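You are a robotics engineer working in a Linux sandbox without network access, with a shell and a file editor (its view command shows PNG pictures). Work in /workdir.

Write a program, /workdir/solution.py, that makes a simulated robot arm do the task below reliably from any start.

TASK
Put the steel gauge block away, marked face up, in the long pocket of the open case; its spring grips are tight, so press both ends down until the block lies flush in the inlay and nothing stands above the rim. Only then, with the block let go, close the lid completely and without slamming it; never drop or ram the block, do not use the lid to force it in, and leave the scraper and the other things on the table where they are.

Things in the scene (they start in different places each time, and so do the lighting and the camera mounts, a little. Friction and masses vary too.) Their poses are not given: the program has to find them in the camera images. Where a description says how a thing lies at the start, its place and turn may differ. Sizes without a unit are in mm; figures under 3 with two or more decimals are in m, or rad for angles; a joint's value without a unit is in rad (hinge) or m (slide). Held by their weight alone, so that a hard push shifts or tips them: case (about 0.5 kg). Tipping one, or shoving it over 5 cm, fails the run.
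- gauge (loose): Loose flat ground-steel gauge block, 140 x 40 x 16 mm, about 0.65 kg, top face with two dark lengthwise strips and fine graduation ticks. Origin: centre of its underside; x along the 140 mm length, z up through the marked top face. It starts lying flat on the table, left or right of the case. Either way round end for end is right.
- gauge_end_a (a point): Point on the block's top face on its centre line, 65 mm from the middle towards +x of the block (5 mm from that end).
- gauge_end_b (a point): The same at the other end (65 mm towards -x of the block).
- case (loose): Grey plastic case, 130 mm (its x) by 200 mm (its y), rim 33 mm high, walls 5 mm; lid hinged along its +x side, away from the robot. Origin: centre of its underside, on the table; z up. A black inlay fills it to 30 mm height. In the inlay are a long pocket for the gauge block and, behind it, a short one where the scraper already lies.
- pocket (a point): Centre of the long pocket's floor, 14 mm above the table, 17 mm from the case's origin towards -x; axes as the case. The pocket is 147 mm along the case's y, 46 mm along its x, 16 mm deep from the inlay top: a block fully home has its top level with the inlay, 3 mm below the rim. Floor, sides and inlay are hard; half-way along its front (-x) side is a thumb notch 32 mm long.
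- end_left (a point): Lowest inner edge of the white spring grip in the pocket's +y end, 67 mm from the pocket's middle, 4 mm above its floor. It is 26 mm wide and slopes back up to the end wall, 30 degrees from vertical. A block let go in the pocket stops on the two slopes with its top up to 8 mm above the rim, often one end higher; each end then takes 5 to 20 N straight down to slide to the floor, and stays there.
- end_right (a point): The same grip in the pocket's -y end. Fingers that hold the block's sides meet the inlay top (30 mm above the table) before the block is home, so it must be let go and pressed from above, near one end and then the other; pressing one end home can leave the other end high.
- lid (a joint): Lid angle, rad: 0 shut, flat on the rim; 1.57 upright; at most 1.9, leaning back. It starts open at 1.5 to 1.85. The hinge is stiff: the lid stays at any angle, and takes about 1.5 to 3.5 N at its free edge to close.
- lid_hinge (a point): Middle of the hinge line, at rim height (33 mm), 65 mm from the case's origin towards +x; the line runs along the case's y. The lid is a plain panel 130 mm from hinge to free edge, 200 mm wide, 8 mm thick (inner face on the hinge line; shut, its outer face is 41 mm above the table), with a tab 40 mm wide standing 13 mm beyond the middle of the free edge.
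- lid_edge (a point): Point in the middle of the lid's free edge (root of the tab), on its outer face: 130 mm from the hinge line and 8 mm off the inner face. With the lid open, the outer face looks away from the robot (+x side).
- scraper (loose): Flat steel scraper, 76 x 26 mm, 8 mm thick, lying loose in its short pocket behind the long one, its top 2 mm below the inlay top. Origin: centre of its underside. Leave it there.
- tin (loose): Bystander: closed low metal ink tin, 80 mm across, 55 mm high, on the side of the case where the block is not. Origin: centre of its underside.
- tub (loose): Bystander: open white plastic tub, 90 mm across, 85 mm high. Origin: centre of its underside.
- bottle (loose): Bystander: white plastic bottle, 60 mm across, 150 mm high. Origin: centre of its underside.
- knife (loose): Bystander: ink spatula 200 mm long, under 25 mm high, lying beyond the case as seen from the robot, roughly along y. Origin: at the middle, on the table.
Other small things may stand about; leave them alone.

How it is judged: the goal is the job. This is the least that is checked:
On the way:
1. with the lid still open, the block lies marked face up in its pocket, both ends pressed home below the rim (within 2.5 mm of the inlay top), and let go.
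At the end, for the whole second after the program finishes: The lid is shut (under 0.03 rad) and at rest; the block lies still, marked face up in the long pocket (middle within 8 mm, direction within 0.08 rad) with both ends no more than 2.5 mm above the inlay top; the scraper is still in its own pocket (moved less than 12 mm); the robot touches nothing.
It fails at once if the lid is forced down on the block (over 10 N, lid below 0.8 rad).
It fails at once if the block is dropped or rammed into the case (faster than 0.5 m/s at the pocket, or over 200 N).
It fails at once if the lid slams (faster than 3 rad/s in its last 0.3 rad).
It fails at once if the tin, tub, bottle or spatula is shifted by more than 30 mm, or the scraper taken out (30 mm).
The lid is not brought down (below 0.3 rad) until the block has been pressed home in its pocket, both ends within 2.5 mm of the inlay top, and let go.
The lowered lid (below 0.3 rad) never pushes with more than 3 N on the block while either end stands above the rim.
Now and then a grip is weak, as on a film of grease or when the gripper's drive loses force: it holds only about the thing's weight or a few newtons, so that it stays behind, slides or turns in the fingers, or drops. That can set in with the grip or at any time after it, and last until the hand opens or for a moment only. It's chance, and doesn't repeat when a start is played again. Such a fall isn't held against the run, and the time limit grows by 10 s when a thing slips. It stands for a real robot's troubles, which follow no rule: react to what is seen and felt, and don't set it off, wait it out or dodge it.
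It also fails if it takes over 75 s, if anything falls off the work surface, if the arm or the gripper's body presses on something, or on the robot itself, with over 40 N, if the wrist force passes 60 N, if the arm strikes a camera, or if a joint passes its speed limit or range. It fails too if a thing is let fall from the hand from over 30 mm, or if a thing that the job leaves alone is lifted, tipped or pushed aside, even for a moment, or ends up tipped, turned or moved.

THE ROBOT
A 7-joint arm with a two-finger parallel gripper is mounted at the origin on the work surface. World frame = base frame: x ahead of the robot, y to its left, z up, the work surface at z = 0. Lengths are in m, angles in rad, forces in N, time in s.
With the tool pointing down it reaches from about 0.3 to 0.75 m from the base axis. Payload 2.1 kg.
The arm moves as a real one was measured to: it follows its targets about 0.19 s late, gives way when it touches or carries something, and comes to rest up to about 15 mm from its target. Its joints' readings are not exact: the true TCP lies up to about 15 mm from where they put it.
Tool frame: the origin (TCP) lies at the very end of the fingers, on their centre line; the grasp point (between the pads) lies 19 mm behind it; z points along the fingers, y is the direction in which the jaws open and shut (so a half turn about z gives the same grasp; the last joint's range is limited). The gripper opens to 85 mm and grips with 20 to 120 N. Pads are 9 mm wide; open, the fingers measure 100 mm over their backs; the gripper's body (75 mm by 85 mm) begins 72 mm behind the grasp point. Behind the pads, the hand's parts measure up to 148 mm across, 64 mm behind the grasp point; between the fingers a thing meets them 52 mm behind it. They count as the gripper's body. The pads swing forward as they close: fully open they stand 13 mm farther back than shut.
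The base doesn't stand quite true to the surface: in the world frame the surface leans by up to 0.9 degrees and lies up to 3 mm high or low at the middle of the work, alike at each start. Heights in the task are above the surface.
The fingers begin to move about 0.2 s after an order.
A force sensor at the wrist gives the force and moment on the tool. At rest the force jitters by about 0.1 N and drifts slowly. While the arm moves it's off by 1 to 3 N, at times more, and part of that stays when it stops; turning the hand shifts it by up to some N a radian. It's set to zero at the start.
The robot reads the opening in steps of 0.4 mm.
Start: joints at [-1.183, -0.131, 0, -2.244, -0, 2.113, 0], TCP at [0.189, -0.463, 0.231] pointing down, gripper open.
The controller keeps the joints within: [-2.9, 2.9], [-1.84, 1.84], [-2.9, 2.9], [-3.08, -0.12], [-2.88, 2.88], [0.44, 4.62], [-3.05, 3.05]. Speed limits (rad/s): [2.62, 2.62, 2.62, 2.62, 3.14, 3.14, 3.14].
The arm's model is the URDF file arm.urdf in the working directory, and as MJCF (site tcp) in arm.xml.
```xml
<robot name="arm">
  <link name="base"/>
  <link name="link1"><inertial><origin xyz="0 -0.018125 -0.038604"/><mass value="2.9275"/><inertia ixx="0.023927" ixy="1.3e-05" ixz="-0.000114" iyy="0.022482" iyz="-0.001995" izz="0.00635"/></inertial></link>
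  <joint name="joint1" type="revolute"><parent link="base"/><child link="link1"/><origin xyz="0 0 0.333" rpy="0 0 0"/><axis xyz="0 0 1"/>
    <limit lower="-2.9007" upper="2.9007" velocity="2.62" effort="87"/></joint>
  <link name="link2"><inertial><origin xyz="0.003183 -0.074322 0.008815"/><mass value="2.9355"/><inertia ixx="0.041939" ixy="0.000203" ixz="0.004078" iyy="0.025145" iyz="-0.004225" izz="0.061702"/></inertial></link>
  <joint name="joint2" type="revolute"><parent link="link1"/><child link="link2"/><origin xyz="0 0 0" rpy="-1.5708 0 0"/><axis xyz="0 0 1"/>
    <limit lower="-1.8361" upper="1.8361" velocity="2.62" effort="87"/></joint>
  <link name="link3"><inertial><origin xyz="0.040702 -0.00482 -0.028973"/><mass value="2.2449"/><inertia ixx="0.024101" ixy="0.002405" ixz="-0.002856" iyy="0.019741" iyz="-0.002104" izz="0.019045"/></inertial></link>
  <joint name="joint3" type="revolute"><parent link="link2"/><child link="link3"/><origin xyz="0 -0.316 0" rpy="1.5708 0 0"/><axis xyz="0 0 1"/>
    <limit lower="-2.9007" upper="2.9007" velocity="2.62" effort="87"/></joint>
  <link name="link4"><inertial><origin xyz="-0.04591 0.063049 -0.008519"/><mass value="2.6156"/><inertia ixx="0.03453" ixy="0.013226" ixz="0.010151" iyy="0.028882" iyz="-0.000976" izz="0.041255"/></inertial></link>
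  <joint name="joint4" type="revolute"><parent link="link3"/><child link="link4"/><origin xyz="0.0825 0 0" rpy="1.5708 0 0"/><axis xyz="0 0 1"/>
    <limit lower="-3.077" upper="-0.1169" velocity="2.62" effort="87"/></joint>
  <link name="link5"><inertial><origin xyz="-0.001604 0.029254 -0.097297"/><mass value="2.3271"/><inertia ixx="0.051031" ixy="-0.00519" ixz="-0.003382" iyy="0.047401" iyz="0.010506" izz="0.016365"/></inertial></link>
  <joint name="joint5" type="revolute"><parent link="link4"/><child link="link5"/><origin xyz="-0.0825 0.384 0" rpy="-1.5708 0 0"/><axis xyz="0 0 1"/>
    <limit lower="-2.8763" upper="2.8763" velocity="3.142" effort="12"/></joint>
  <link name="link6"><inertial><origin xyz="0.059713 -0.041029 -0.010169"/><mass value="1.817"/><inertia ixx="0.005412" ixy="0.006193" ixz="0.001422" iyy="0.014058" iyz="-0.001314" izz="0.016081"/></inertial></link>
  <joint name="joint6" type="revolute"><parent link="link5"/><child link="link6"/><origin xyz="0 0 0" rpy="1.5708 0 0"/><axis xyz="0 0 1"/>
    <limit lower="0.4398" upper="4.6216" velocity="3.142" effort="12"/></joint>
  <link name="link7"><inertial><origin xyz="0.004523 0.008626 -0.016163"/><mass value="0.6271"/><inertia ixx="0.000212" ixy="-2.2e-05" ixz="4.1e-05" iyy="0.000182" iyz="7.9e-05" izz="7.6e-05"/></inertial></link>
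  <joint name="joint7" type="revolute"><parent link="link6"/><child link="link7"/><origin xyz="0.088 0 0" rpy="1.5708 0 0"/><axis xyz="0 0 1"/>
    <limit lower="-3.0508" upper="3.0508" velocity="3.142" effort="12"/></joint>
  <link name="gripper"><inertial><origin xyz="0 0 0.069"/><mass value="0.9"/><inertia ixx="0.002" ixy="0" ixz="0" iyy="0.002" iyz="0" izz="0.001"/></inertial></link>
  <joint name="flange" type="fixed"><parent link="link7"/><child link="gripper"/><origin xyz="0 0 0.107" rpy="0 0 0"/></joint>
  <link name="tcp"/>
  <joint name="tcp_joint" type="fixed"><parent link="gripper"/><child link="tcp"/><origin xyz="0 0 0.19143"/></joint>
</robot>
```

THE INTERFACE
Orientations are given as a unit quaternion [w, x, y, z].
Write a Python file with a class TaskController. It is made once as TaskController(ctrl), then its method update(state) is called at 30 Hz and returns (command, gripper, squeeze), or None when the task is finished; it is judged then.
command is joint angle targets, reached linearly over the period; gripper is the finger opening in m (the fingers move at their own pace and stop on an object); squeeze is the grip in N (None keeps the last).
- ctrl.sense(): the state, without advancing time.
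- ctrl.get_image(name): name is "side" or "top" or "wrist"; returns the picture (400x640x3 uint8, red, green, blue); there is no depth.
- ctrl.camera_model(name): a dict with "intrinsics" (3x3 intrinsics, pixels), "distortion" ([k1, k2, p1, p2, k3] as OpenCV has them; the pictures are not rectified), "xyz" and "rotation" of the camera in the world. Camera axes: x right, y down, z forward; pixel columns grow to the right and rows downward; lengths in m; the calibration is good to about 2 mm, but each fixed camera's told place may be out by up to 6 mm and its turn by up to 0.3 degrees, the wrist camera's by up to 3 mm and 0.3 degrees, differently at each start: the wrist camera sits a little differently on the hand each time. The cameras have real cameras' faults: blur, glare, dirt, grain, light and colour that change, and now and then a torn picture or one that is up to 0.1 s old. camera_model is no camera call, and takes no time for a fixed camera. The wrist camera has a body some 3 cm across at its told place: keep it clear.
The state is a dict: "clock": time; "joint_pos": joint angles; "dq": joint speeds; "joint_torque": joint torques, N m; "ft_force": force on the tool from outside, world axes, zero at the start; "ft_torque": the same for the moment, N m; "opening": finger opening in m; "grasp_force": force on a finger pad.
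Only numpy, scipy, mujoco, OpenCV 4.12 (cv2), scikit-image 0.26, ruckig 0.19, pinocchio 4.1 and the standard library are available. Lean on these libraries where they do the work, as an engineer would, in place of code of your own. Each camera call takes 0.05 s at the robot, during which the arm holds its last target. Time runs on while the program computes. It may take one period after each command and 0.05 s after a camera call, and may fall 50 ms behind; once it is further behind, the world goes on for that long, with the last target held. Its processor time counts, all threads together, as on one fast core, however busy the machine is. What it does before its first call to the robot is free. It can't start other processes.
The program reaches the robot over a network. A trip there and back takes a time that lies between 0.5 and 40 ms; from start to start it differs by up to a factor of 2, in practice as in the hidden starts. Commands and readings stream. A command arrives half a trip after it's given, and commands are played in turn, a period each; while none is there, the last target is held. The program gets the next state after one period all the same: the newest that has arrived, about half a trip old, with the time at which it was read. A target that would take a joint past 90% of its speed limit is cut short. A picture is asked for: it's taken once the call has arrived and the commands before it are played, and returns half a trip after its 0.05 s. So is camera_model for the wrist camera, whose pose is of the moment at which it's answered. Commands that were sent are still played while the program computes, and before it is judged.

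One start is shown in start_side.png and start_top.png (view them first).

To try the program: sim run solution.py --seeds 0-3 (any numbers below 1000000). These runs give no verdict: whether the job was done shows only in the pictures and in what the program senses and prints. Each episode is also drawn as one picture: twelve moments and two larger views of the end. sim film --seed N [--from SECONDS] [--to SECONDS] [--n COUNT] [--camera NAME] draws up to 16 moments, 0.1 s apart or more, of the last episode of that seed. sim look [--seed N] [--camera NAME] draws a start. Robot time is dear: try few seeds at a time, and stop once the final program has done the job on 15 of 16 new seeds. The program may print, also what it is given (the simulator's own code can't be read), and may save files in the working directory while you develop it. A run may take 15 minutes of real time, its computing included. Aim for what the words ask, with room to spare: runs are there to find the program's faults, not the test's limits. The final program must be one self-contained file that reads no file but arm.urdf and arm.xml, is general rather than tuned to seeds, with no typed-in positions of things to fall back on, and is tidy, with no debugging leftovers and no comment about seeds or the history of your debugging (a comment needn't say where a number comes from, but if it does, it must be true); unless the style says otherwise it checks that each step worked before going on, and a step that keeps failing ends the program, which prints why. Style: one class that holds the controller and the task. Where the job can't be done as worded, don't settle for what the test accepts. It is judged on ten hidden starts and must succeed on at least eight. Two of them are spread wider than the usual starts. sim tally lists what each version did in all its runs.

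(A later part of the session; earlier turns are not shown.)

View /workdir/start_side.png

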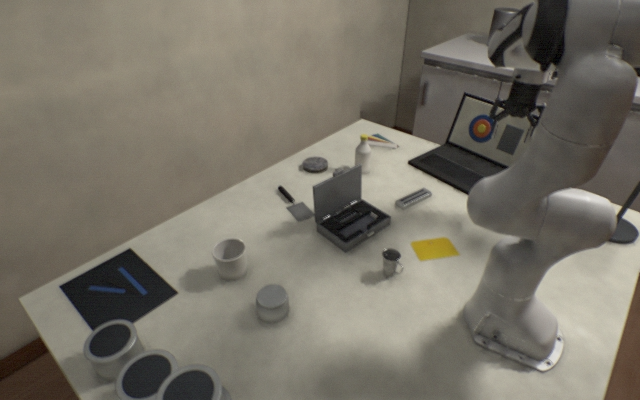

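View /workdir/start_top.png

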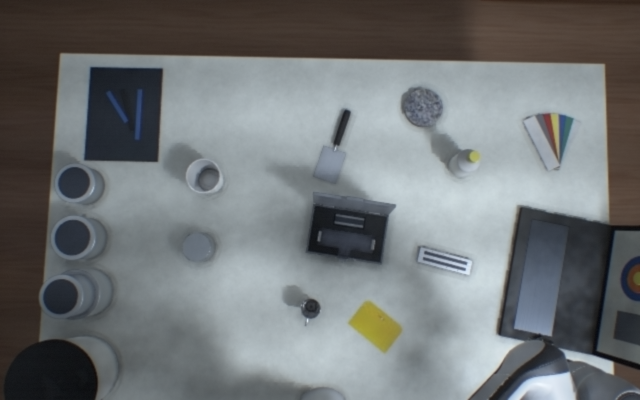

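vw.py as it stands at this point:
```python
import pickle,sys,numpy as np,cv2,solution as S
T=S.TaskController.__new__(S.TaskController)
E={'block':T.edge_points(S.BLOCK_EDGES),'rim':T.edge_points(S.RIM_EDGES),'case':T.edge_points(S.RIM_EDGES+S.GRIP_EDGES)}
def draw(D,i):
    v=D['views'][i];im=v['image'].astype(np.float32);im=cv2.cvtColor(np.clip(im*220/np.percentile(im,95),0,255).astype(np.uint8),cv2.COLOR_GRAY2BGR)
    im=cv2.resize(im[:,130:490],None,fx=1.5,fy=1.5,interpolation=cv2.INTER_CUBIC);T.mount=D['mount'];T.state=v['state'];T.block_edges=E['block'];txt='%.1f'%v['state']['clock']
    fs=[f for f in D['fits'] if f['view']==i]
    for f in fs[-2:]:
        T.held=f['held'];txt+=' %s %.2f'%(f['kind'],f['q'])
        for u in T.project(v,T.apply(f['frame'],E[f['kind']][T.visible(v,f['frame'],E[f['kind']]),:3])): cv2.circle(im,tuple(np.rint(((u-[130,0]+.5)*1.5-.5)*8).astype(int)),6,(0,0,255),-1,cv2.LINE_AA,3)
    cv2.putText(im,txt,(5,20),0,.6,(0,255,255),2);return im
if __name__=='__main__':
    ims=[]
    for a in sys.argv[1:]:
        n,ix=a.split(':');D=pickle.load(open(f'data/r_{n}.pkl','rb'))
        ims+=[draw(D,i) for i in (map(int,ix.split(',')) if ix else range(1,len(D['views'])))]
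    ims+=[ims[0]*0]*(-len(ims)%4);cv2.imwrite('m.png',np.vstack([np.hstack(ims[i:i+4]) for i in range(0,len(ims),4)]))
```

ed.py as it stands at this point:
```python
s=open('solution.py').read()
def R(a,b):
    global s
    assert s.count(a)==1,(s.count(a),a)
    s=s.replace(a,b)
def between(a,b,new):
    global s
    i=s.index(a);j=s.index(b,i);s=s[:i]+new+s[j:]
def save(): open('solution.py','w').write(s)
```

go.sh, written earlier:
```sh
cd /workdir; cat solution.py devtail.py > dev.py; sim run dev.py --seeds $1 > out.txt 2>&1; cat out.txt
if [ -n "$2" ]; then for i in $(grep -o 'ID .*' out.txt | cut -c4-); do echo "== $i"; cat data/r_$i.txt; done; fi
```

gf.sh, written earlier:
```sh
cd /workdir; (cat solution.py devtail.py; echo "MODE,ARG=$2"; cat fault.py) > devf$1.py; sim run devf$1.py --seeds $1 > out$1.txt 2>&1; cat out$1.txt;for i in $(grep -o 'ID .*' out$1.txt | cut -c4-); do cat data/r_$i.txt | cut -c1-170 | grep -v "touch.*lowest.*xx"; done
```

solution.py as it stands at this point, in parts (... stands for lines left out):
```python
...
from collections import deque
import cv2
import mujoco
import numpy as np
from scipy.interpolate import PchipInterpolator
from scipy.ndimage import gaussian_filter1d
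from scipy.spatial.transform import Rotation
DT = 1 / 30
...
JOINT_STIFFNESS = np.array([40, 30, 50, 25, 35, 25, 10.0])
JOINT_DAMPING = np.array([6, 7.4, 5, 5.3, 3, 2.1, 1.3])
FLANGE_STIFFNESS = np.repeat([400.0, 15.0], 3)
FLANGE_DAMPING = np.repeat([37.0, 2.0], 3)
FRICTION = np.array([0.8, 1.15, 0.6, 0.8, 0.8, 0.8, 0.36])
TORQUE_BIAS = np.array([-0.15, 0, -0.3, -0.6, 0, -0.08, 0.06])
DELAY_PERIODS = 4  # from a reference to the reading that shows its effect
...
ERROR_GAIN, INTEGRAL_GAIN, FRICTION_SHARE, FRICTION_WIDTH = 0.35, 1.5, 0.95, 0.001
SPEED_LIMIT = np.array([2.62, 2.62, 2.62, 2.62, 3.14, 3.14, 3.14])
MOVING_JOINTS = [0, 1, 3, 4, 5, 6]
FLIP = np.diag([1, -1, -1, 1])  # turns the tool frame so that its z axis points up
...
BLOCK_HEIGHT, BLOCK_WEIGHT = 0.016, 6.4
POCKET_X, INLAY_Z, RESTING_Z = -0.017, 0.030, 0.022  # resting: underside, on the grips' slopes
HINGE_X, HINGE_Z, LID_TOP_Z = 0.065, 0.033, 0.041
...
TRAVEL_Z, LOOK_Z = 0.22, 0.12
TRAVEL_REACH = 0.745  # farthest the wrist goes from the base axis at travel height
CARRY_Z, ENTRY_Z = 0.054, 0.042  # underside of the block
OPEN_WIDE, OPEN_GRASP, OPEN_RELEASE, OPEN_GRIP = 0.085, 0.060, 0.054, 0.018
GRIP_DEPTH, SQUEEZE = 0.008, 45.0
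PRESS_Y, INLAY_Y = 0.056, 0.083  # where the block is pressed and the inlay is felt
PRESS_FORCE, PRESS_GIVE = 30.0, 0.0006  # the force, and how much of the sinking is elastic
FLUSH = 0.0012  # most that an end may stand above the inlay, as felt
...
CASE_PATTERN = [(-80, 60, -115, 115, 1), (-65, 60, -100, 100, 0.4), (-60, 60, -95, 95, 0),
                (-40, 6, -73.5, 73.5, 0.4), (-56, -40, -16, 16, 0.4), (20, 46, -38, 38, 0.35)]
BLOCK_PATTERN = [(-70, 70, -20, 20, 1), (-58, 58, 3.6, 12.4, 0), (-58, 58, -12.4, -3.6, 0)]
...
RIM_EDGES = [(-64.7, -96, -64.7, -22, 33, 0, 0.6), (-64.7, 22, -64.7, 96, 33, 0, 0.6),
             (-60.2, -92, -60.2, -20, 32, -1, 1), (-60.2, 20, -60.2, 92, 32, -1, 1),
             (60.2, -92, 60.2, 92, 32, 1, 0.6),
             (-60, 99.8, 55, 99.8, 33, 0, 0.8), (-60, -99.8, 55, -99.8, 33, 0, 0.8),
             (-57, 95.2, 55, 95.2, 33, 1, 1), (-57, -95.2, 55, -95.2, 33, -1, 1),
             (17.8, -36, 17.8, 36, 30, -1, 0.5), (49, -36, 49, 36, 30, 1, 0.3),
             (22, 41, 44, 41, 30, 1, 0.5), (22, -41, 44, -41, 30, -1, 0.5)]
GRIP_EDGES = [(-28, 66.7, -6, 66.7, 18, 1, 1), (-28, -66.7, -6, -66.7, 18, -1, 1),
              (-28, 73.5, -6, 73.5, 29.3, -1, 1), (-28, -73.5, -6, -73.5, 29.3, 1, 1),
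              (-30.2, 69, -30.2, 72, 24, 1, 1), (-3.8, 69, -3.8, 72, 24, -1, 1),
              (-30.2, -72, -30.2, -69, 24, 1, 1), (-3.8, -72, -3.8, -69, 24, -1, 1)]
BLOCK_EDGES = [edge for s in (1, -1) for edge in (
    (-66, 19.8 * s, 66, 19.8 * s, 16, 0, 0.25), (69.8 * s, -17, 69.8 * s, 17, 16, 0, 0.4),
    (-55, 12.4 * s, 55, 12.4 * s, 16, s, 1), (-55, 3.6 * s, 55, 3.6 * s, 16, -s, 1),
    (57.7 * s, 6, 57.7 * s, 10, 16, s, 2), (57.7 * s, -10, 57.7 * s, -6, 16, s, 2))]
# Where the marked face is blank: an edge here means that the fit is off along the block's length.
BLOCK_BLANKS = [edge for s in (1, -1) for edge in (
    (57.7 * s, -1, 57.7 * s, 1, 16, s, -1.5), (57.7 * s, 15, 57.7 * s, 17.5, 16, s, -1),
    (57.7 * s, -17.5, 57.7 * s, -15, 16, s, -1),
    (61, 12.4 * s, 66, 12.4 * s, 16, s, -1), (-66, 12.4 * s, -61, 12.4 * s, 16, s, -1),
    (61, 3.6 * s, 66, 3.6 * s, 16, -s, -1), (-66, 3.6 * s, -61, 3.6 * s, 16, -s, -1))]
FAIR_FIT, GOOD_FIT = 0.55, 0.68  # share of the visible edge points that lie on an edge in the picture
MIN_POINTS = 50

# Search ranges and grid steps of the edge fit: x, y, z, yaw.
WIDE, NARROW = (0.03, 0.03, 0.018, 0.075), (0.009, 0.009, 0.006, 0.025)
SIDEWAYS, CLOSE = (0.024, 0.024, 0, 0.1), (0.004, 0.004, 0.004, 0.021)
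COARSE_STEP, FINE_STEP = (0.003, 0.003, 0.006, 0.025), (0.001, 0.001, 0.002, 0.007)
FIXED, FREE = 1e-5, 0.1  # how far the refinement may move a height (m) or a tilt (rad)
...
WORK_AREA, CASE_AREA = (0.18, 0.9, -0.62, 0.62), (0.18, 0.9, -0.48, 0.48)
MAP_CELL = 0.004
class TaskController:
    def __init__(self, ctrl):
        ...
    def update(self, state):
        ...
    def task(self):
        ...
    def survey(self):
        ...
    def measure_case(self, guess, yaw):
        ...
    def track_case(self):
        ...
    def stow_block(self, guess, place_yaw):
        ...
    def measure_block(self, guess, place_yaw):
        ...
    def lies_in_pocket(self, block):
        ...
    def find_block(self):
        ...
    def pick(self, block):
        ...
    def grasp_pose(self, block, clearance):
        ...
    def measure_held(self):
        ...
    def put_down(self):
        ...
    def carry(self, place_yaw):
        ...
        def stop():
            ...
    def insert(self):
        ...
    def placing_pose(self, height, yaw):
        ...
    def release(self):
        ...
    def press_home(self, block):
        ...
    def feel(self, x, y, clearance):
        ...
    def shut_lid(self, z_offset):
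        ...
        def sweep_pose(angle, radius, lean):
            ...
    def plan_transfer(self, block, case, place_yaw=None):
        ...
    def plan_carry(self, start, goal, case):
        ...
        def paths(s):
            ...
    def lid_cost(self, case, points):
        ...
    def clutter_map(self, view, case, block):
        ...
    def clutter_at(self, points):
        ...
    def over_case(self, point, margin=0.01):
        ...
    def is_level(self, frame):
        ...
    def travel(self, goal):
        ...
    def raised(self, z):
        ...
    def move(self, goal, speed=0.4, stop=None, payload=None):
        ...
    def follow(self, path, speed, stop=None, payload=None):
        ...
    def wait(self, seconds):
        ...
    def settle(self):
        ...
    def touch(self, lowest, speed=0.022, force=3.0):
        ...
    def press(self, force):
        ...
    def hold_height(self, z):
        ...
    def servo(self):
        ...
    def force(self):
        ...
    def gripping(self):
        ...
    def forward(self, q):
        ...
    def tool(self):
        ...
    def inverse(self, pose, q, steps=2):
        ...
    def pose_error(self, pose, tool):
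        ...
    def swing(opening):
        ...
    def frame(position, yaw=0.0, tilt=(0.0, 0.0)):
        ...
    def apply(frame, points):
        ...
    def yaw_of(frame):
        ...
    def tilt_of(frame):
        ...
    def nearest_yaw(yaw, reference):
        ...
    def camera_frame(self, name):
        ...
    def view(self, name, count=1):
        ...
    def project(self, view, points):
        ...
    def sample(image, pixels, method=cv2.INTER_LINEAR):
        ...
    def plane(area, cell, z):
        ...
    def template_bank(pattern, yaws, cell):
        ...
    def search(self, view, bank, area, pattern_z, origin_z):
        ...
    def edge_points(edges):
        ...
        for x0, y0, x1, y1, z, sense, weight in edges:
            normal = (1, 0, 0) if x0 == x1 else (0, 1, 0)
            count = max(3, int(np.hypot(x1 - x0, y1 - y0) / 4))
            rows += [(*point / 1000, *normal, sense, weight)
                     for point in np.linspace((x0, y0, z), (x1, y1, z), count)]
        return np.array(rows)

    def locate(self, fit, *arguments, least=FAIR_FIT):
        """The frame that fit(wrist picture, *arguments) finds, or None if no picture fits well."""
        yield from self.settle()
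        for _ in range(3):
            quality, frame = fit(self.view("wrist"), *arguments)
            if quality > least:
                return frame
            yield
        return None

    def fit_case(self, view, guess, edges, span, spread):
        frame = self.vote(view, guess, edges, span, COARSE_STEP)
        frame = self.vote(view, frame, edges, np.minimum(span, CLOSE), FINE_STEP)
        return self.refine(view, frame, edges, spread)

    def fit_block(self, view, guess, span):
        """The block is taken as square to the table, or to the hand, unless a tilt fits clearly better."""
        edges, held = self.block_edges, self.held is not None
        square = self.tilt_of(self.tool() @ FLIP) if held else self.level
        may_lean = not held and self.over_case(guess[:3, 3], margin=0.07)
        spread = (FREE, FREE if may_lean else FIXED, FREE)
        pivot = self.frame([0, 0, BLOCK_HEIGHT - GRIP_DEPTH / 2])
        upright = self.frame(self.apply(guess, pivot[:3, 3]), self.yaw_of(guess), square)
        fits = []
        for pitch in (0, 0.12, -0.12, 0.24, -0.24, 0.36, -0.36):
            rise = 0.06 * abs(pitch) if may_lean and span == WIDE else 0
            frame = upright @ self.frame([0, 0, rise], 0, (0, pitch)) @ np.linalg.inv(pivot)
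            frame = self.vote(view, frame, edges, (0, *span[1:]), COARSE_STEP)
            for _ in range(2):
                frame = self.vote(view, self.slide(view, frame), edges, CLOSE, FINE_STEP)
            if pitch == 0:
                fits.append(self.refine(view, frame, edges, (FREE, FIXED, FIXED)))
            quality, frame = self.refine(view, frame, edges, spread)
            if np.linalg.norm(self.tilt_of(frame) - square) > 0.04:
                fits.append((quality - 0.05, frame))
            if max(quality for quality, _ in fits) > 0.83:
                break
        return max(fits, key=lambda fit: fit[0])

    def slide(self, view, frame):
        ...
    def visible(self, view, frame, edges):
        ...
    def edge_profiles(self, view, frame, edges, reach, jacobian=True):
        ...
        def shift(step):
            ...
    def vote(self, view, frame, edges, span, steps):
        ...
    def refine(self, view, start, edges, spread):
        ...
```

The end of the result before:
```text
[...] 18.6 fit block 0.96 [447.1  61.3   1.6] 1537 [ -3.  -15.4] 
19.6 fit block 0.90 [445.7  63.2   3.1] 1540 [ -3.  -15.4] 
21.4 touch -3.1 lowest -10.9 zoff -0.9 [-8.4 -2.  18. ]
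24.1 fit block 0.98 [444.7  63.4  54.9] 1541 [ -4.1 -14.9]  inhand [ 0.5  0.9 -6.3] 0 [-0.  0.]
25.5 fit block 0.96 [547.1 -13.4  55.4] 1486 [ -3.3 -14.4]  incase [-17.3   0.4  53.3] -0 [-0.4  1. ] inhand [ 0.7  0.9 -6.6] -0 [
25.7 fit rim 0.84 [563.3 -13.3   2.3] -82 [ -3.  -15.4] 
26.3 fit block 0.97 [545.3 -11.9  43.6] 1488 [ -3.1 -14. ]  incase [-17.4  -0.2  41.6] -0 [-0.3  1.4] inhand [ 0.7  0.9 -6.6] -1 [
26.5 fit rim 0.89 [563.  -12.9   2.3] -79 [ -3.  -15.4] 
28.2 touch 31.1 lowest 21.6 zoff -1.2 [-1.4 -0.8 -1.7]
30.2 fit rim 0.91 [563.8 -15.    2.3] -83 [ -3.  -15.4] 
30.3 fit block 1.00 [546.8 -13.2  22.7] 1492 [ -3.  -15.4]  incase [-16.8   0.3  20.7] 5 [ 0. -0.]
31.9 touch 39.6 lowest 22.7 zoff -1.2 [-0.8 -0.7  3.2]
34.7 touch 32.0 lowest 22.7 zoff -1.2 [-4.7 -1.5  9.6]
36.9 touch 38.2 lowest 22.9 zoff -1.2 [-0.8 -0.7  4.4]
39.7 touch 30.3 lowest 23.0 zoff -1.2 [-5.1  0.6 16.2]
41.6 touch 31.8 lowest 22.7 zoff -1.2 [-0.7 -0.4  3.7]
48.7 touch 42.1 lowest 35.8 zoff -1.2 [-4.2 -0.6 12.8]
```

```bash
cd /workdir; python - <<'E'
import pickle
D=pickle.load(open('data/r_4287_-208.pkl','rb'));print([(f['view'],f['kind'],round(f['q'],2)) for f in D['fits']])
E
python vw.py 4287_-208:1,7,13,-1
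```

View /workdir/m.png

```text
[(1, 'case', np.float64(0.94)), (2, 'block', np.float64(0.98)), (3, 'block', np.float64(0.96)), (4, 'block', np.float64(0.97)), (5, 'block', np.float64(0.97)), (6, 'block', np.float64(0.97)), (7, 'block', np.float64(0.73)), (8, 'block', np.float64(0.98)), (9, 'block', np.float64(0.97)), (10, 'block', np.float64(0.96)), (11, 'block', np.float64(0.7)), (12, 'rim', np.float64(0.84)), (13, 'block', np.float64(0.64)), (14, 'rim', np.float64(0.79)), (15, 'rim', np.float64(0.83)), (16, 'block', np.float64(0.81))]
```

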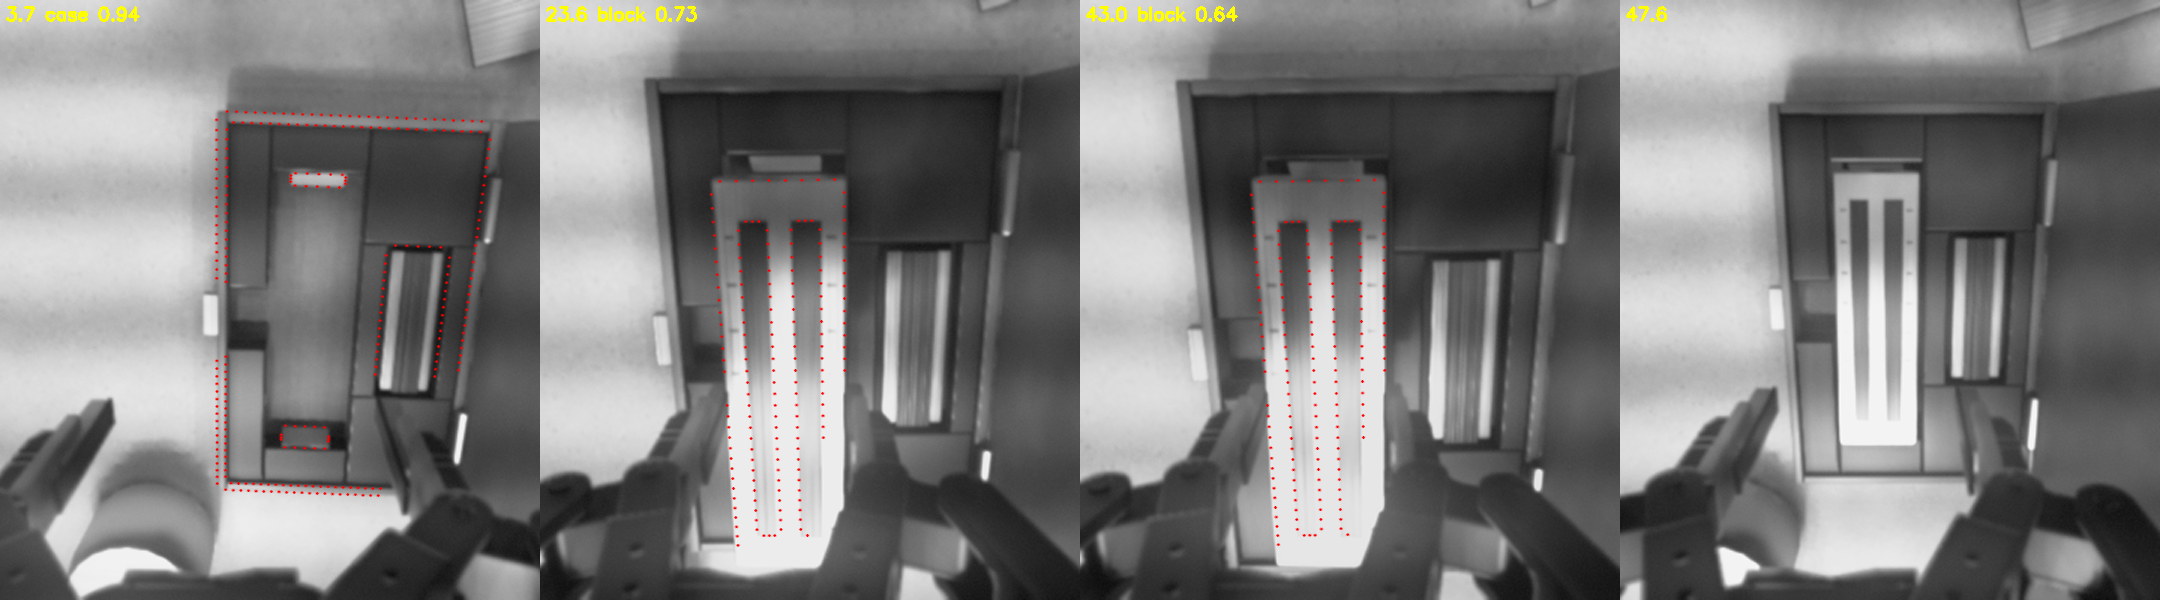

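```bash
cd /workdir; sim run solution.py --seeds 200-207
```

```text
seed 200: ran (40.56 s, 1.28 s of it while the program computed)
  peaks (forces smoothed over 0.04 s; joint_speed as a share of its limit): {'wrist_N': 33.51, 'joint_speed': 0.65}
  printed:
    Done at 38.4 s: block pressed home, lid shut.
seed 201: ran (41.53 s, 1.28 s of it while the program computed)
  peaks (forces smoothed over 0.04 s; joint_speed as a share of its limit): {'wrist_N': 33.05, 'joint_speed': 0.57}
  printed:
    Done at 39.4 s: block pressed home, lid shut.
seed 202: ran (40.13 s, 1.37 s of it while the program computed)
  peaks (forces smoothed over 0.04 s; joint_speed as a share of its limit): {'wrist_N': 33.62, 'joint_speed': 0.57}
  printed:
    Done at 37.9 s: block pressed home, lid shut.
seed 203: ran (53.28 s, 2.19 s of it while the program computed)
  peaks (forces smoothed over 0.04 s; joint_speed as a share of its limit): {'wrist_N': 32.77, 'joint_speed': 0.51}
  printed:
    Done at 51.1 s: block pressed home, lid shut.
seed 204: ran (41.02 s, 1.36 s of it while the program computed)
  peaks (forces smoothed over 0.04 s; joint_speed as a share of its limit): {'wrist_N': 32.91, 'joint_speed': 0.63}
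  printed:
    Done at 38.9 s: block pressed home, lid shut.
seed 205: ran (40.58 s, 1.39 s of it while the program computed)
  peaks (forces smoothed over 0.04 s; joint_speed as a share of its limit): {'wrist_N': 32.51, 'joint_speed': 0.65}
  printed:
    Done at 38.4 s: block pressed home, lid shut.
seed 206: ran (40.76 s, 1.37 s of it while the program computed)
  peaks (forces smoothed over 0.04 s; joint_speed as a share of its limit): {'wrist_N': 33.38, 'joint_speed': 0.63}
  printed:
    Done at 38.3 s: block pressed home, lid shut.
seed 207: ran (41.67 s, 1.54 s of it while the program computed)
  peaks (forces smoothed over 0.04 s; joint_speed as a share of its limit): {'wrist_N': 32.38, 'joint_speed': 0.58}
  printed:
    Done at 39.5 s: block pressed home, lid shut.
seed 200 drawn, picture: /workdir/pics/film_33_200.png
seed 201 drawn, picture: /workdir/pics/film_33_201.png
seed 202 drawn, picture: /workdir/pics/film_33_202.png
seed 203 drawn, picture: /workdir/pics/film_33_203.png
seed 204 drawn, picture: /workdir/pics/film_33_204.png
seed 205 drawn, picture: /workdir/pics/film_33_205.png
seed 206 drawn, picture: /workdir/pics/film_33_206.png
seed 207 drawn, picture: /workdir/pics/film_33_207.png
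8 run
```

```bash
cd /workdir; sim film --seed 203 --from 12 --to 34 --n 16 --camera wrist
```

```text
picture: /workdir/pics/part_1_203.png
```

View /workdir/pics/part_1_203.png

```bash
cd /workdir; bash go.sh 203 v | cut -c1-190
```

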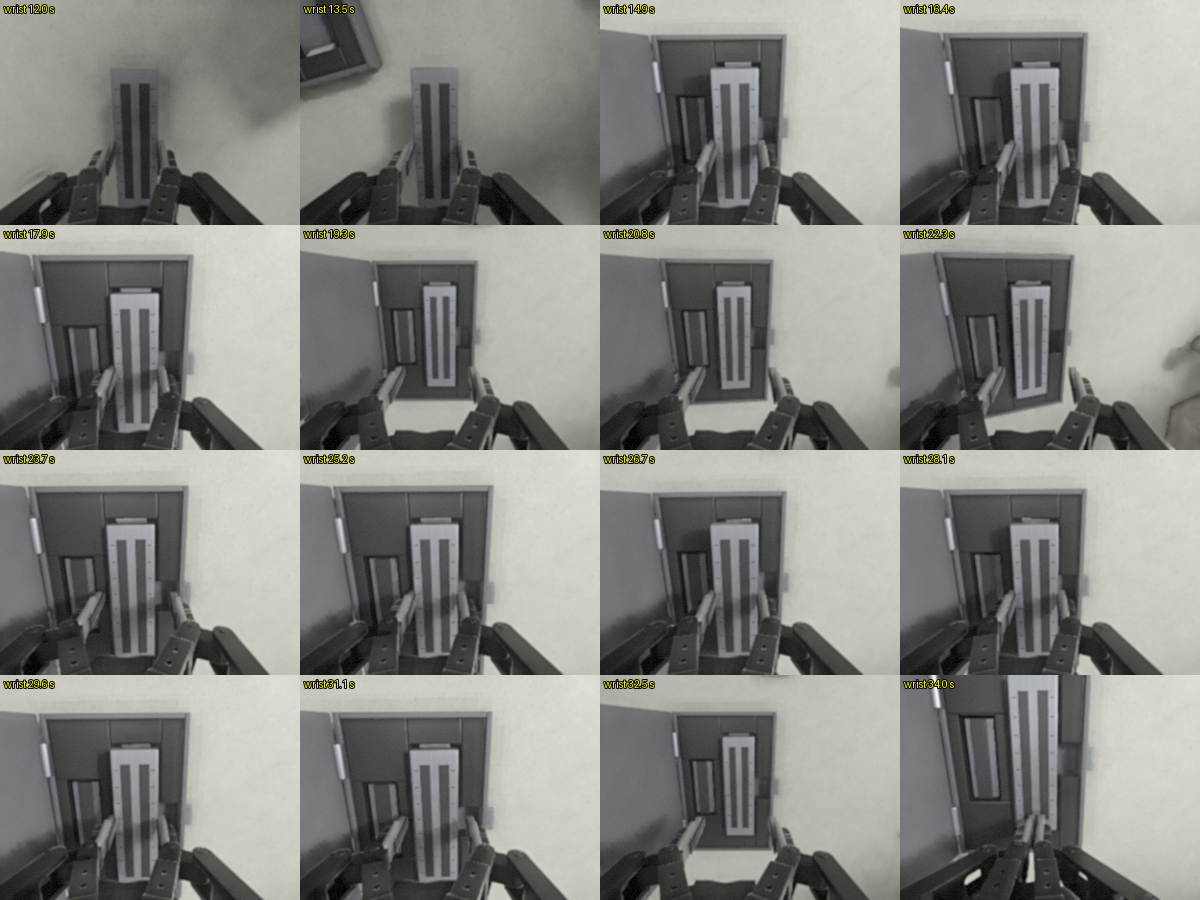

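```text
seed 203: ran (41.17 s, 1.68 s of it while the program computed)
  peaks (forces smoothed over 0.04 s; joint_speed as a share of its limit): {'wrist_N': 33.16, 'joint_speed': 0.51}
  printed:
    Done at 39.0 s: block pressed home, lid shut.
    ID 4568_-37
seed 203 drawn, picture: /workdir/pics/film_34_203.png
1 run
== 4568_-37
0.2 search 0.86 [616. -64.   0.] -0.120
0.2 search 0.93 [512.5 307.5   0. ] 1.047
3.9 fit case 0.96 [623.5 -82.7  -3.2] -166 [ -9.7 -13.1] 
7.1 fit block 0.94 [527.4 295.    1. ] 1031 [ -9.7 -13.1] 
8.2 fit block 0.93 [525.1 296.4   1.2] 1033 [ -9.7 -13.1] 
9.9 touch -0.2 lowest -11.9 zoff 0.0 [-1.5 -1.   7.2]
12.4 fit block 0.99 [523.5 296.   50.5] 1034 [-11.8 -14.3]  inhand [ -0.6   1.7 -10.5] 1 [ 0. -0.]
15.1 fit block 0.98 [605.9 -79.   50.7] 1405 [-10.4 -13.7]  incase [-17.2   0.3  54.1] 0 [-0.6 -0.7] inhand [ -0.6   1.8 -10.3] 1 [ 0. -0.]
15.3 fit rim 0.90 [622.7 -81.   -3.2] -164 [ -9.7 -13.1] 
16.0 fit block 0.99 [605.  -77.8  37.9] 1407 [ -9.8 -11.2]  incase [-17.4   0.   41.4] 1 [-0.4  1.9] inhand [ -0.6   1.8 -10.3] 1 [ 0. -0.]
16.2 fit rim 0.92 [622.6 -80.6  -3.2] -164 [ -9.7 -13.1] 
17.8 touch 30.2 lowest 19.9 zoff 3.7 [-0.5  0.4 -2.6]
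19.9 fit rim 0.96 [623.3 -83.   -3.2] -166 [ -9.7 -13.1] 
20.0 fit block 0.95 [606.  -79.4  19.5] 1406 [-13.9  28.9]  incase [-17.3   0.5  23. ] 1 [-11.1  40.7]
22.0 touch 38.7 lowest 21.8 zoff 3.7 [-0.2  0.1  3.5]
22.0 feel 8.9
23.7 press sank 8.4 incase [-20.1  55.8  34.8] F 32.9
24.9 touch 31.3 lowest 21.6 zoff 3.7 [-3.8  0.6  3.3]
24.9 feel 1.8
27.2 touch 35.9 lowest 22.6 zoff 3.7 [-0.2 -0.   3.8]
27.2 feel 5.3
28.8 press sank 7.1 incase [-20.  -56.2  32.5] F 43.9
30.0 touch 29.6 lowest 22.8 zoff 3.7 [-4.   1.8 15.8]
30.0 feel -1.2
31.9 touch 30.9 lowest 21.8 zoff 3.7 [-3.8  0.6 15.1]
31.9 feel 1.1
39.0 touch 41.4 lowest 35.1 zoff 3.7 [-2.7  0.9 11.7]
```

```bash
cd /workdir; python - <<'E'
from ed import *
between("    def locate(self","    def fit_case",'''    def locate(self, fit, *arguments, least=FAIR_FIT):
        """The frame that fit(wrist picture, *arguments) finds, or None if no picture fits well.

        A picture may be torn, so a fit that is less than sure has to be repeated or bettered.
        """
        yield from self.settle()
        best, found = 0.0, None
        for _ in range(3):
            quality, frame = fit(self.view("wrist"), *arguments)
            repeated = abs(quality - best) < 0.04
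            if quality > best:
                best, found = quality, frame
            if best > SURE_FIT or (repeated and best > least):
                break
            yield
        return found if best > least else None

''')
R("FAIR_FIT, GOOD_FIT = 0.55, 0.68  # share of the visible edge points that lie on an edge in the picture","# Quality of a fit: the share of the visible edge points that lie on an edge in the picture.\nFAIR_FIT, GOOD_FIT, SURE_FIT = 0.55, 0.68, 0.82")
R("for quality, _ in fits) > 0.83:","for quality, _ in fits) > SURE_FIT:")
R("        spread = (FREE, FREE if may_lean else FIXED, FREE)\n","")
R('''            quality, frame = self.refine(view, frame, edges, spread)
            if np.linalg.norm(self.tilt_of(frame) - square) > 0.04:
                fits.append((quality - 0.05, frame))
''','''            quality, frame = self.refine(view, frame, edges, (FREE, FIXED, FREE))
            if np.linalg.norm(self.tilt_of(frame) - square) > 0.04:
                fits.append((quality - 0.05, frame))
            if may_lean and quality < GOOD_FIT:
                # Roll is hard to see and the pads undo it, so it only serves to find the middle.
                quality, rolled = self.refine(view, frame, edges, (FREE, FREE, FREE))
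                across = rolled[:2, 1]
                tilt = square + across * (across @ (self.tilt_of(rolled) - square))
                middle = self.frame(self.apply(rolled, pivot[:3, 3]), self.yaw_of(rolled), tilt)
                fits.append((quality - 0.2, middle @ np.linalg.inv(pivot)))
''')
R('''                    continue
            lifted =''','''                    continue
            elif self.over_case(block[:3, 3]):
                print(f"The block lies beside its pocket at {self.state['clock']:.1f} s; placing it again.")
            lifted =''')
save()
E
OMP_NUM_THREADS=1 python reg.py | cut -c1-170
bash gf.sh 18 "'off',(-.009,.0,0.02)" > o1 & bash gf.sh 19 "'drop',.06" >o2 & wait; grep -hv "feel\|press sank" o1 o2 | cut -c1-150
```

```text
4221_-101:6 block - q0.97 (was 0.97) moved [ 0.  0. -0.] tilt [0. 0.] dev [0.  8.7 0.  0.  0. ] [97. 83. 97. 97. 97.] t0.07
4248_-63:7 block - q0.87 (was 0.92) moved [ 1.7  0.3 -1.8] tilt [ 76.7 -25.5] dev [4.2 1.2 4.7 4.2 4.2] [91. 91. 86. 91. 91.] t0.32
4271_138:14 block - q0.95 (was 0.95) moved [0.1 0.  0.1] tilt [110.8   5.4] dev [0.7 0.  0.  0.  2.9] [95. 95. 95. 95. 88.] t0.08
4287_-208:13 block H q0.64 (was 0.64) moved [-0. -0. -0.] tilt [-0.1  1.6] dev [0.1 2.6 2.6 0.  2.7] [64. 64. 65. 64. 64.] t0.39
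4292_188:5 block H q0.81 (was 0.81) moved [-0. -0.  0.] tilt [-0.   0.3] dev [0.  0.  2.4 1.8 0. ] [81. 80. 81. 82. 81.] t0.37
4292_188:7 block H q0.75 (was 0.75) moved [ 0.  0. -0.] tilt [0.2 1.9] dev [0.  1.4 0.  0.  3.3] [75. 74. 76. 74. 75.] t0.37
4373_86:5 rim - q0.70 (was 0.70) moved [-0.  0. -0.] tilt [-0. -0.] dev [0. 0. 0. 0. 0.] [66. 66. 68. 67. 70.] t0.03
4373_86:8 rim - q0.52 (was 0.52) moved [ 0. -0.  0.] tilt [-0. -0.] dev [26.6  0.   0.   0.   0. ] [51. 53. 51. 51. 51.] t0.02
4373_86:9 rim - q0.53 (was 0.55) moved [-0.  0. -0.] tilt [-0.  0.] dev [ 0.   0.   0.   0.  21.4] [55. 54. 54. 54. 54.] t0.02
4373_86:10 rim - q0.52 (was 0.54) moved [ 0. -0.  0.] tilt [-0. -0.] dev [21.8 21.8 21.8  0.   0. ] [53. 54. 54. 52. 54.] t0.02
4373_86:11 block - q1.00 (was 1.00) moved [-0.  0.  0.] tilt [0. 0.] dev [0.  0.  0.  3.9 0. ] [100. 100. 100.  95. 100.] t0.06
4422_20:2 block - q0.99 (was 0.83) moved [ 1.6 19.2 -0.6] tilt [-0. -0.] dev [ 0.   0.   0.  19.5  0. ] [99. 99. 99. 77. 99.] t0.07
4422_20:12 block - q1.00 (was 1.00) moved [ 0.1  1.2 -3.3] tilt [-0. -0.] dev [0.  0.  0.  3.8 0. ] [100. 100. 100.  95. 100.] t0.07
4489_15:12 block - q1.00 (was 1.00) moved [-0. -0.  0.] tilt [-0.  0.] dev [0.  0.  0.  4.4 0. ] [100. 100. 100.  95. 100.] t0.07
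4497_104:4 block - q0.99 (was 0.99) moved [-0.  0.  0.] tilt [-0. -0.] dev [3.1 0.  0.  0.  0. ] [93. 99. 99. 99. 99.] t0.07
4521_-10:2 block - q0.99 (was 0.99) moved [-0. -0.  0.] tilt [ 0. -0.] dev [0.  0.  0.  0.  7.6] [99. 99. 99. 99. 84.] t0.07
4521_-10:4 block H q0.89 (was 0.89) moved [-0. -0. -0.] tilt [-0.4 -2.7] dev [0.  0.  2.2 0.  2.2] [87. 90. 89. 90. 88.] t0.06
4521_-10:7 block H q0.90 (was 0.90) moved [ 0.  0. -0.] tilt [-4.   2.4] dev [0.  0.  0.  2.1 0. ] [90. 90. 90. 87. 90.] t0.07
4548_-121:6 rim H q0.83 (was 0.87) moved [ 0.  -0.   0.3] tilt [ 0. -0.] dev [0.  0.  0.  0.  4.7] [84. 84. 83. 84. 64.] t0.02
4557_138:9 block H q0.98 (was 0.98) moved [-0. -0.  0.] tilt [-1.1  0.5] dev [2.2 0.  0.1 0.  2.2] [99. 98. 97. 98. 99.] t0.06
4557_138:10 block H q0.96 (was 0.96) moved [ 0.  0. -0.] tilt [-0.4  1. ] dev [0.  0.  0.  1.5 0. ] [96. 97. 96. 95. 97.] t0.06
4568_-37:10 block - q0.81 (was 0.95) moved [ 0.3 -2.2  0.5] tilt [134.9 -23.8] dev [2.8 2.8 2.8 2.8 2.8] [100. 100. 100. 100. 100.] t0.41
seed 18: ran (55.79 s, 1.92 s of it while the program computed)
  peaks (forces smoothed over 0.04 s; joint_speed as a share of its limit): {'wrist_N': 34.92, 'joint_speed': 0.64}
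  printed:
    The block lies beside its pocket at 23.8 s; placing it again.
    Done at 53.4 s: block pressed home, lid shut.
    ID 4384_-154
seed 18 drawn, picture: /workdir/pics/film_36_18.png
1 run
0.2 search 0.87 [444. -48.   0.] -0.240
0.2 search 0.86 [415. 310.   0.] 2.422
4.0 fit case 0.91 [452.4 -63.    2.3] -255 [ -2.1 -15.4] 
7.2 fit block 0.96 [428.4 305.8   5. ] 2449 [ -2.1 -15.4] 
8.2 fit block 0.98 [425.8 306.8   4.9] 2452 [ -2.1 -15.4] 
10.1 touch 0.4 lowest -8.1 zoff 0.0 [-5.  -3.5 12.3]
12.6 fit block 0.97 [425.7 308.2  55.9] 2455 [ -3.3 -16.4]  inhand [-1.3  1.5 -7.2] 3 [0. 0.]
15.2 fit block 0.99 [426.3 -55.9  56. ] 1335 [ -2.2 -14.2]  incase [-26.1   0.4  54.1] 19 [-0.4  1.2] inhand [-1.4  1.6 -7. ] 2 [0. 0.]
15.4 fit rim 0.85 [451.7 -61.4   2.3] -253 [ -2.1 -15.4] 
16.1 fit block 0.99 [425.5 -54.7  43.4] 1337 [ -2.3 -15.3]  incase [-26.4  -0.1  41.5] 20 [-0.2  0.1] inhand [-1.3  1.5 -7.1] 2 [0. 0.]
16.3 fit rim 0.84 [451.5 -60.9   2.3] -253 [ -2.1 -15.4] 
17.5 touch 38.6 lowest 22.1 zoff 0.5 [-3.4  0.7  3.3]
18.2 fit block 0.99 [425.4 -54.3  44.2] 1339 [ -2.2 -15. ]  incase [-26.3  -0.1  42.3] 21 [-0.2  0.4] inhand [-1.3  1.5 -7.1] 2 [0. 0.]
18.4 fit rim 0.84 [451.4 -60.9   2.3] -253 [ -2.1 -15.4] 
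19.6 touch 38.6 lowest 22.1 zoff 0.5 [-3.7  0.4  5.7]
20.3 fit block 0.99 [425.4 -54.3  44.4] 1338 [ -2.3 -15.5]  incase [-26.2  -0.   42.5] 20 [-0.1 -0.1] inhand [-1.3  1.6 -7. ] 2 [0. 0.]
20.5 fit rim 0.85 [451.4 -60.9   2.3] -253 [ -2.1 -15.4] 
21.4 touch 38.6 lowest 22.0 zoff 0.5 [-3.4  0.5  5.8]
23.5 fit rim 0.91 [452.4 -63.4   2.3] -255 [ -2.1 -15.4] 
23.8 fit block 0.88 [428.9 -58.1  25.3] 1333 [ -2.1 -15.4]  incase [-23.7  -0.7  23.4] 17 [-0. -0.]
24.8 fit block 0.83 [428.  -56.2  25. ] 1335 [ -2.1 -15.4]  incase [-25.1   0.9  23. ] 19 [-0.  0.]
26.3 touch None lowest 32.0 zoff 0.5 [0.1 0.2 0.2]
28.6 fit block 0.83 [430.4 -56.9  56.7] 1344 [-57.1   0. ]  incase [-22.    0.8  54.7] 29 [-57.1   1.1] inhand [-0.   3.1 -6.3] 9 [ -0.7 -56.7]
29.4 fit block 0.85 [435.7 -58.4  56.4] 1312 [  2.6 -19.1]  incase [-16.5   0.8  54.3] -4 [ 5.4 -2.3] inhand [-0.   3.1 -6.4] 9 [  0.5 -55.1]
29.6 fit rim 0.87 [451.1 -62.4   2.3] -255 [ -2.1 -15.4] 
30.2 fit block 0.82 [434.  -57.6  43.8] 1313 [  3.1 -16.3]  incase [-17.1   0.5  41.7] -3 [5.3 0.5] inhand [-0.2  3.1 -6.2] 9 [  0.4 -51.2]
30.4 fit rim 0.86 [451.1 -62.    2.3] -254 [ -2.1 -15.4] 
32.3 touch 31.3 lowest 21.2 zoff 0.5 [-0.7  0.7 -1.8]
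34.6 fit rim 0.90 [452.4 -63.3   2.3] -255 [ -2.1 -15.4] 
34.7 fit block 1.00 [433.5 -58.4  20.6] 1313 [ -2.1 -15.4]  incase [-19.2   0.   18.6] -3 [-0. -0.]
36.3 touch 40.0 lowest 24.6 zoff 0.5 [-0.2 -0.   3.6]
39.1 touch 31.7 lowest 24.7 zoff 0.5 [-1.2  0.1  8.1]
41.5 touch 34.7 lowest 24.4 zoff 0.5 [-0.5  0.5  4.3]
44.2 touch 30.0 lowest 24.4 zoff 0.5 [-4.6  1.9 20.3]
46.3 touch 31.3 lowest 24.6 zoff 0.5 [-5.7 -0.  13.8]
53.4 touch 41.8 lowest 35.5 zoff 0.5 [-5.   0.7 15.4]
seed 19: ran (69.99 s, 9.78 s of it while the program computed)
  peaks (forces smoothed over 0.04 s; joint_speed as a share of its limit): {'wrist_N': 32.8, 'joint_speed': 0.61}
  printed:
    The block is lost or badly held at 15.0 s; trying again.
    The block lies beside its pocket at 19.6 s; placing it again.
    The block is lost or badly held at 22.6 s; trying again.
    The block lies beside its pocket at 25.1 s; placing it again.
    The block is lost or badly held at 28.2 s; trying again.
    The block lies beside its pocket at 30.6 s; placing it again.
    Done at 67.8 s: block pressed home, lid shut.
    ID 4513_-58
seed 19 drawn, picture: /workdir/pics/film_35_19.png
1 run
0.2 search 0.84 [624.  44.   0.] -0.240
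0.2 search 0.93 [487.5 320.    0. ] 2.094
4.2 fit case 0.87 [630.   24.4   1.8] -273 [ -1.1 -22.5] 
7.2 fit block 0.97 [498.7 309.8   1.9] 2088 [ -1.1 -22.5] 
8.3 fit block 0.95 [496.2 310.7   2.3] 2092 [ -1.1 -22.5] 
10.0 touch 0.1 lowest -10.7 zoff 0.0 [-5.  -3.1  9. ]
12.6 fit block 0.93 [495.7 310.7  55.7] 2094 [ -2.9 -24.2]  inhand [-0.8 -0.4 -9.4] 1 [0. 0.]
14.5 FAULT
17.3 fit rim 0.85 [632.   22.3   1.8] -282 [ -1.1 -22.5] 
17.5 search 0.74 [617.1  20.4   0. ] 1.374
17.5 search 0.67 [619.6  25.4  30. ] 1.374
18.8 fit rim 0.78 [630.6  24.4   1.8] -279 [ -1.1 -22.5] 
18.9 fit rim 0.80 [630.6  24.4   1.8] -279 [ -1.1 -22.5] 
19.1 fit block 0.80 [616.3  25.3   5.9] 1345 [ -1.1 -22.5]  incase [-13.9  -3.    4.4] 52 [-0.  0.]
19.6 fit block 0.82 [616.3  25.2   6.3] 1345 [ -1.1 -22.5]  incase [-13.8  -3.1   4.8] 52 [-0.  0.]
20.5 fit block 0.81 [615.   27.7  14. ] 1347 [ -1.1 -22.5]  incase [-15.6  -1.1  12.6] 54 [-0.  0.]
21.1 fit block 0.78 [614.3  25.3  15.6] 1355 [-125.     7.7]  incase [-15.6  -3.5  14.1] 66 [-127.4   -5.2]
22.6 touch 26.3 lowest 23.3 zoff 2.8 [-0.8 -0.   4.6]
24.8 fit rim 0.81 [630.4  24.6   1.8] -279 [ -1.1 -22.5] 
24.9 fit rim 0.85 [630.3  24.8   1.8] -279 [ -1.1 -22.5] 
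25.1 fit block 0.87 [616.1  25.6   6.9] 1344 [ -1.1 -22.5]  incase [-13.8  -3.2   5.5] 51 [-0.  0.]
26.0 fit block 0.79 [614.1  25.5  15.6] 1355 [-125.8    8.1]  incase [-15.5  -3.8  14.2] 66 [-128.3   -5. ]
26.5 fit block 0.79 [614.   25.6  15.5] 1356 [-127.5    8.5]  incase [-15.6  -3.7  14.1] 66 [-130.1   -5.1]
28.2 touch 26.6 lowest 24.8 zoff 2.8 [-2.  -0.1  5.1]
30.5 fit rim 0.84 [629.9  25.2   1.8] -279 [ -1.1 -22.5] 
30.6 fit block 0.83 [615.3  24.    8.5] 1349 [-96.3  -1.1]  incase [-13.6  -5.1   7.1] 59 [-97.4  -5.8]
31.6 fit block 0.65 [613.4  25.9  18.3] 1353 [-102.7    2.7]  incase [-15.7  -3.7  16.9] 64 [-104.6   -3.8]
32.2 fit block 0.64 [613.1  25.8  19.6] 1353 [-114.6    6.8]  incase [-16.   -3.9  18.2] 64 [-117.1   -3.2]
34.0 touch None lowest 27.5 zoff 2.8 [ 0.4 -0.   0.1]
36.3 fit block 0.78 [615.3  26.5  48. ] 1326 [-12.7 -14.5]  incase [-13.3  -2.5  46.6] 35 [-13.4   4.4] inhand [ -2.9   2.3 -16.8] -28 [-1.  93.7]
36.8 fit block 0.78 [614.9  26.8  47.2] 1326 [ -3.1 -11.5]  incase [-13.8  -2.3  45.8] 34 [-4.9 10. ] inhand [ -3.2   2.2 -16.6] -29 [ -4.6 102.8]
37.9 fit block 0.74 [611.   25.9  59.3] 1303 [-208.2   35.2]  incase [-17.1  -4.2  57.9] 15 [-215.    -1.9] inhand [  1.7   2.6 -12.1] -12 [  -3.2 -12
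38.4 fit block 0.79 [611.2  27.1  57.8] 1297 [-92.5   1.9]  incase [-17.3  -3.1  56.5] 7 [-94.6  -1.8] inhand [  0.4   2.5 -13.4] -21 [ 0. -0.]
38.9 fit block 0.71 [611.   26.   59.3] 1303 [-200.3   33.1]  incase [-17.1  -4.1  58. ] 15 [-206.8   -1.8] inhand [  1.6   2.6 -12. ] -13 [  -3.1 -11
39.5 fit rim 0.84 [632.5  26.1   1.8] -271 [ -1.1 -22.5] 
40.3 fit block 0.58 [614.3  28.8  42.1] 1302 [-89.    4.2]  incase [-17.4  -2.1  40.7] 5 [-91.9   2. ] inhand [  2.6   2.4 -14.1] -15 [ -3.1 -94.2]
40.8 fit block 0.66 [614.6  29.3  43.4] 1304 [-116.5   11.3]  incase [-17.3  -1.5  42. ] 7 [-120.3    1.5] inhand [  2.    2.6 -12.8] -13 [  -3.2 -122
41.3 fit block 0.69 [614.9  30.9  42. ] 1300 [-37.1 -11.7]  incase [-17.4   0.2  40.6] 1 [-37.6   0.7] inhand [  0.4   2.5 -14.2] -19 [ -0.8 -40. ]
41.8 fit rim 0.87 [631.9  25.7   1.8] -273 [ -1.1 -22.5] 
42.5 fit block 0.62 [614.2  28.9  43.6] 1300 [-36.3 -10.9]  incase [-17.   -1.5  42.2] 3 [-37.1   1.6] inhand [  2.2   2.5 -13.9] -16 [ -2.4 -78.5]
43.0 fit block 0.67 [614.3  29.3  43.3] 1298 [ -9.6 -19.2]  incase [-17.   -1.   41.8] 0 [-9.1  0.8] inhand [  1.8   2.4 -14.3] -18 [ -1.  -50.5]
43.5 fit block 0.62 [614.2  29.2  43.1] 1298 [-15.2 -17.7]  incase [-17.   -1.2  41.7] 1 [-14.9   0.8] inhand [  1.9   2.4 -14.4] -18 [ -1.2 -56.3]
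44.1 fit rim 0.87 [631.7  25.3   1.8] -273 [ -1.1 -22.5] 
46.5 touch None lowest 28.7 zoff 2.8 [ 0.3 -0.8 -4.4]
48.7 fit rim 0.84 [632.7  23.9   1.8] -276 [ -1.1 -22.5] 
48.8 fit block 0.89 [613.7  28.8  11.2] 1300 [ -1.1 -22.5]  incase [-19.4  -0.4   9.8] 5 [-0.  0.]
50.6 touch 39.8 lowest 26.4 zoff 2.8 [-1.   0.3  3.4]
53.5 touch 32.5 lowest 26.6 zoff 2.8 [-4.2 -1.2 13.7]
56.2 touch 31.1 lowest 25.9 zoff 2.8 [-3.   0.   3.9]
58.6 touch 30.7 lowest 25.7 zoff 2.8 [-2.1  0.  12.4]
60.8 touch 32.3 lowest 26.4 zoff 2.8 [-0.4 -0.2  3.9]
67.8 touch 42.6 lowest 36.1 zoff 2.8 [-3.9 -0.2 10.1]
```

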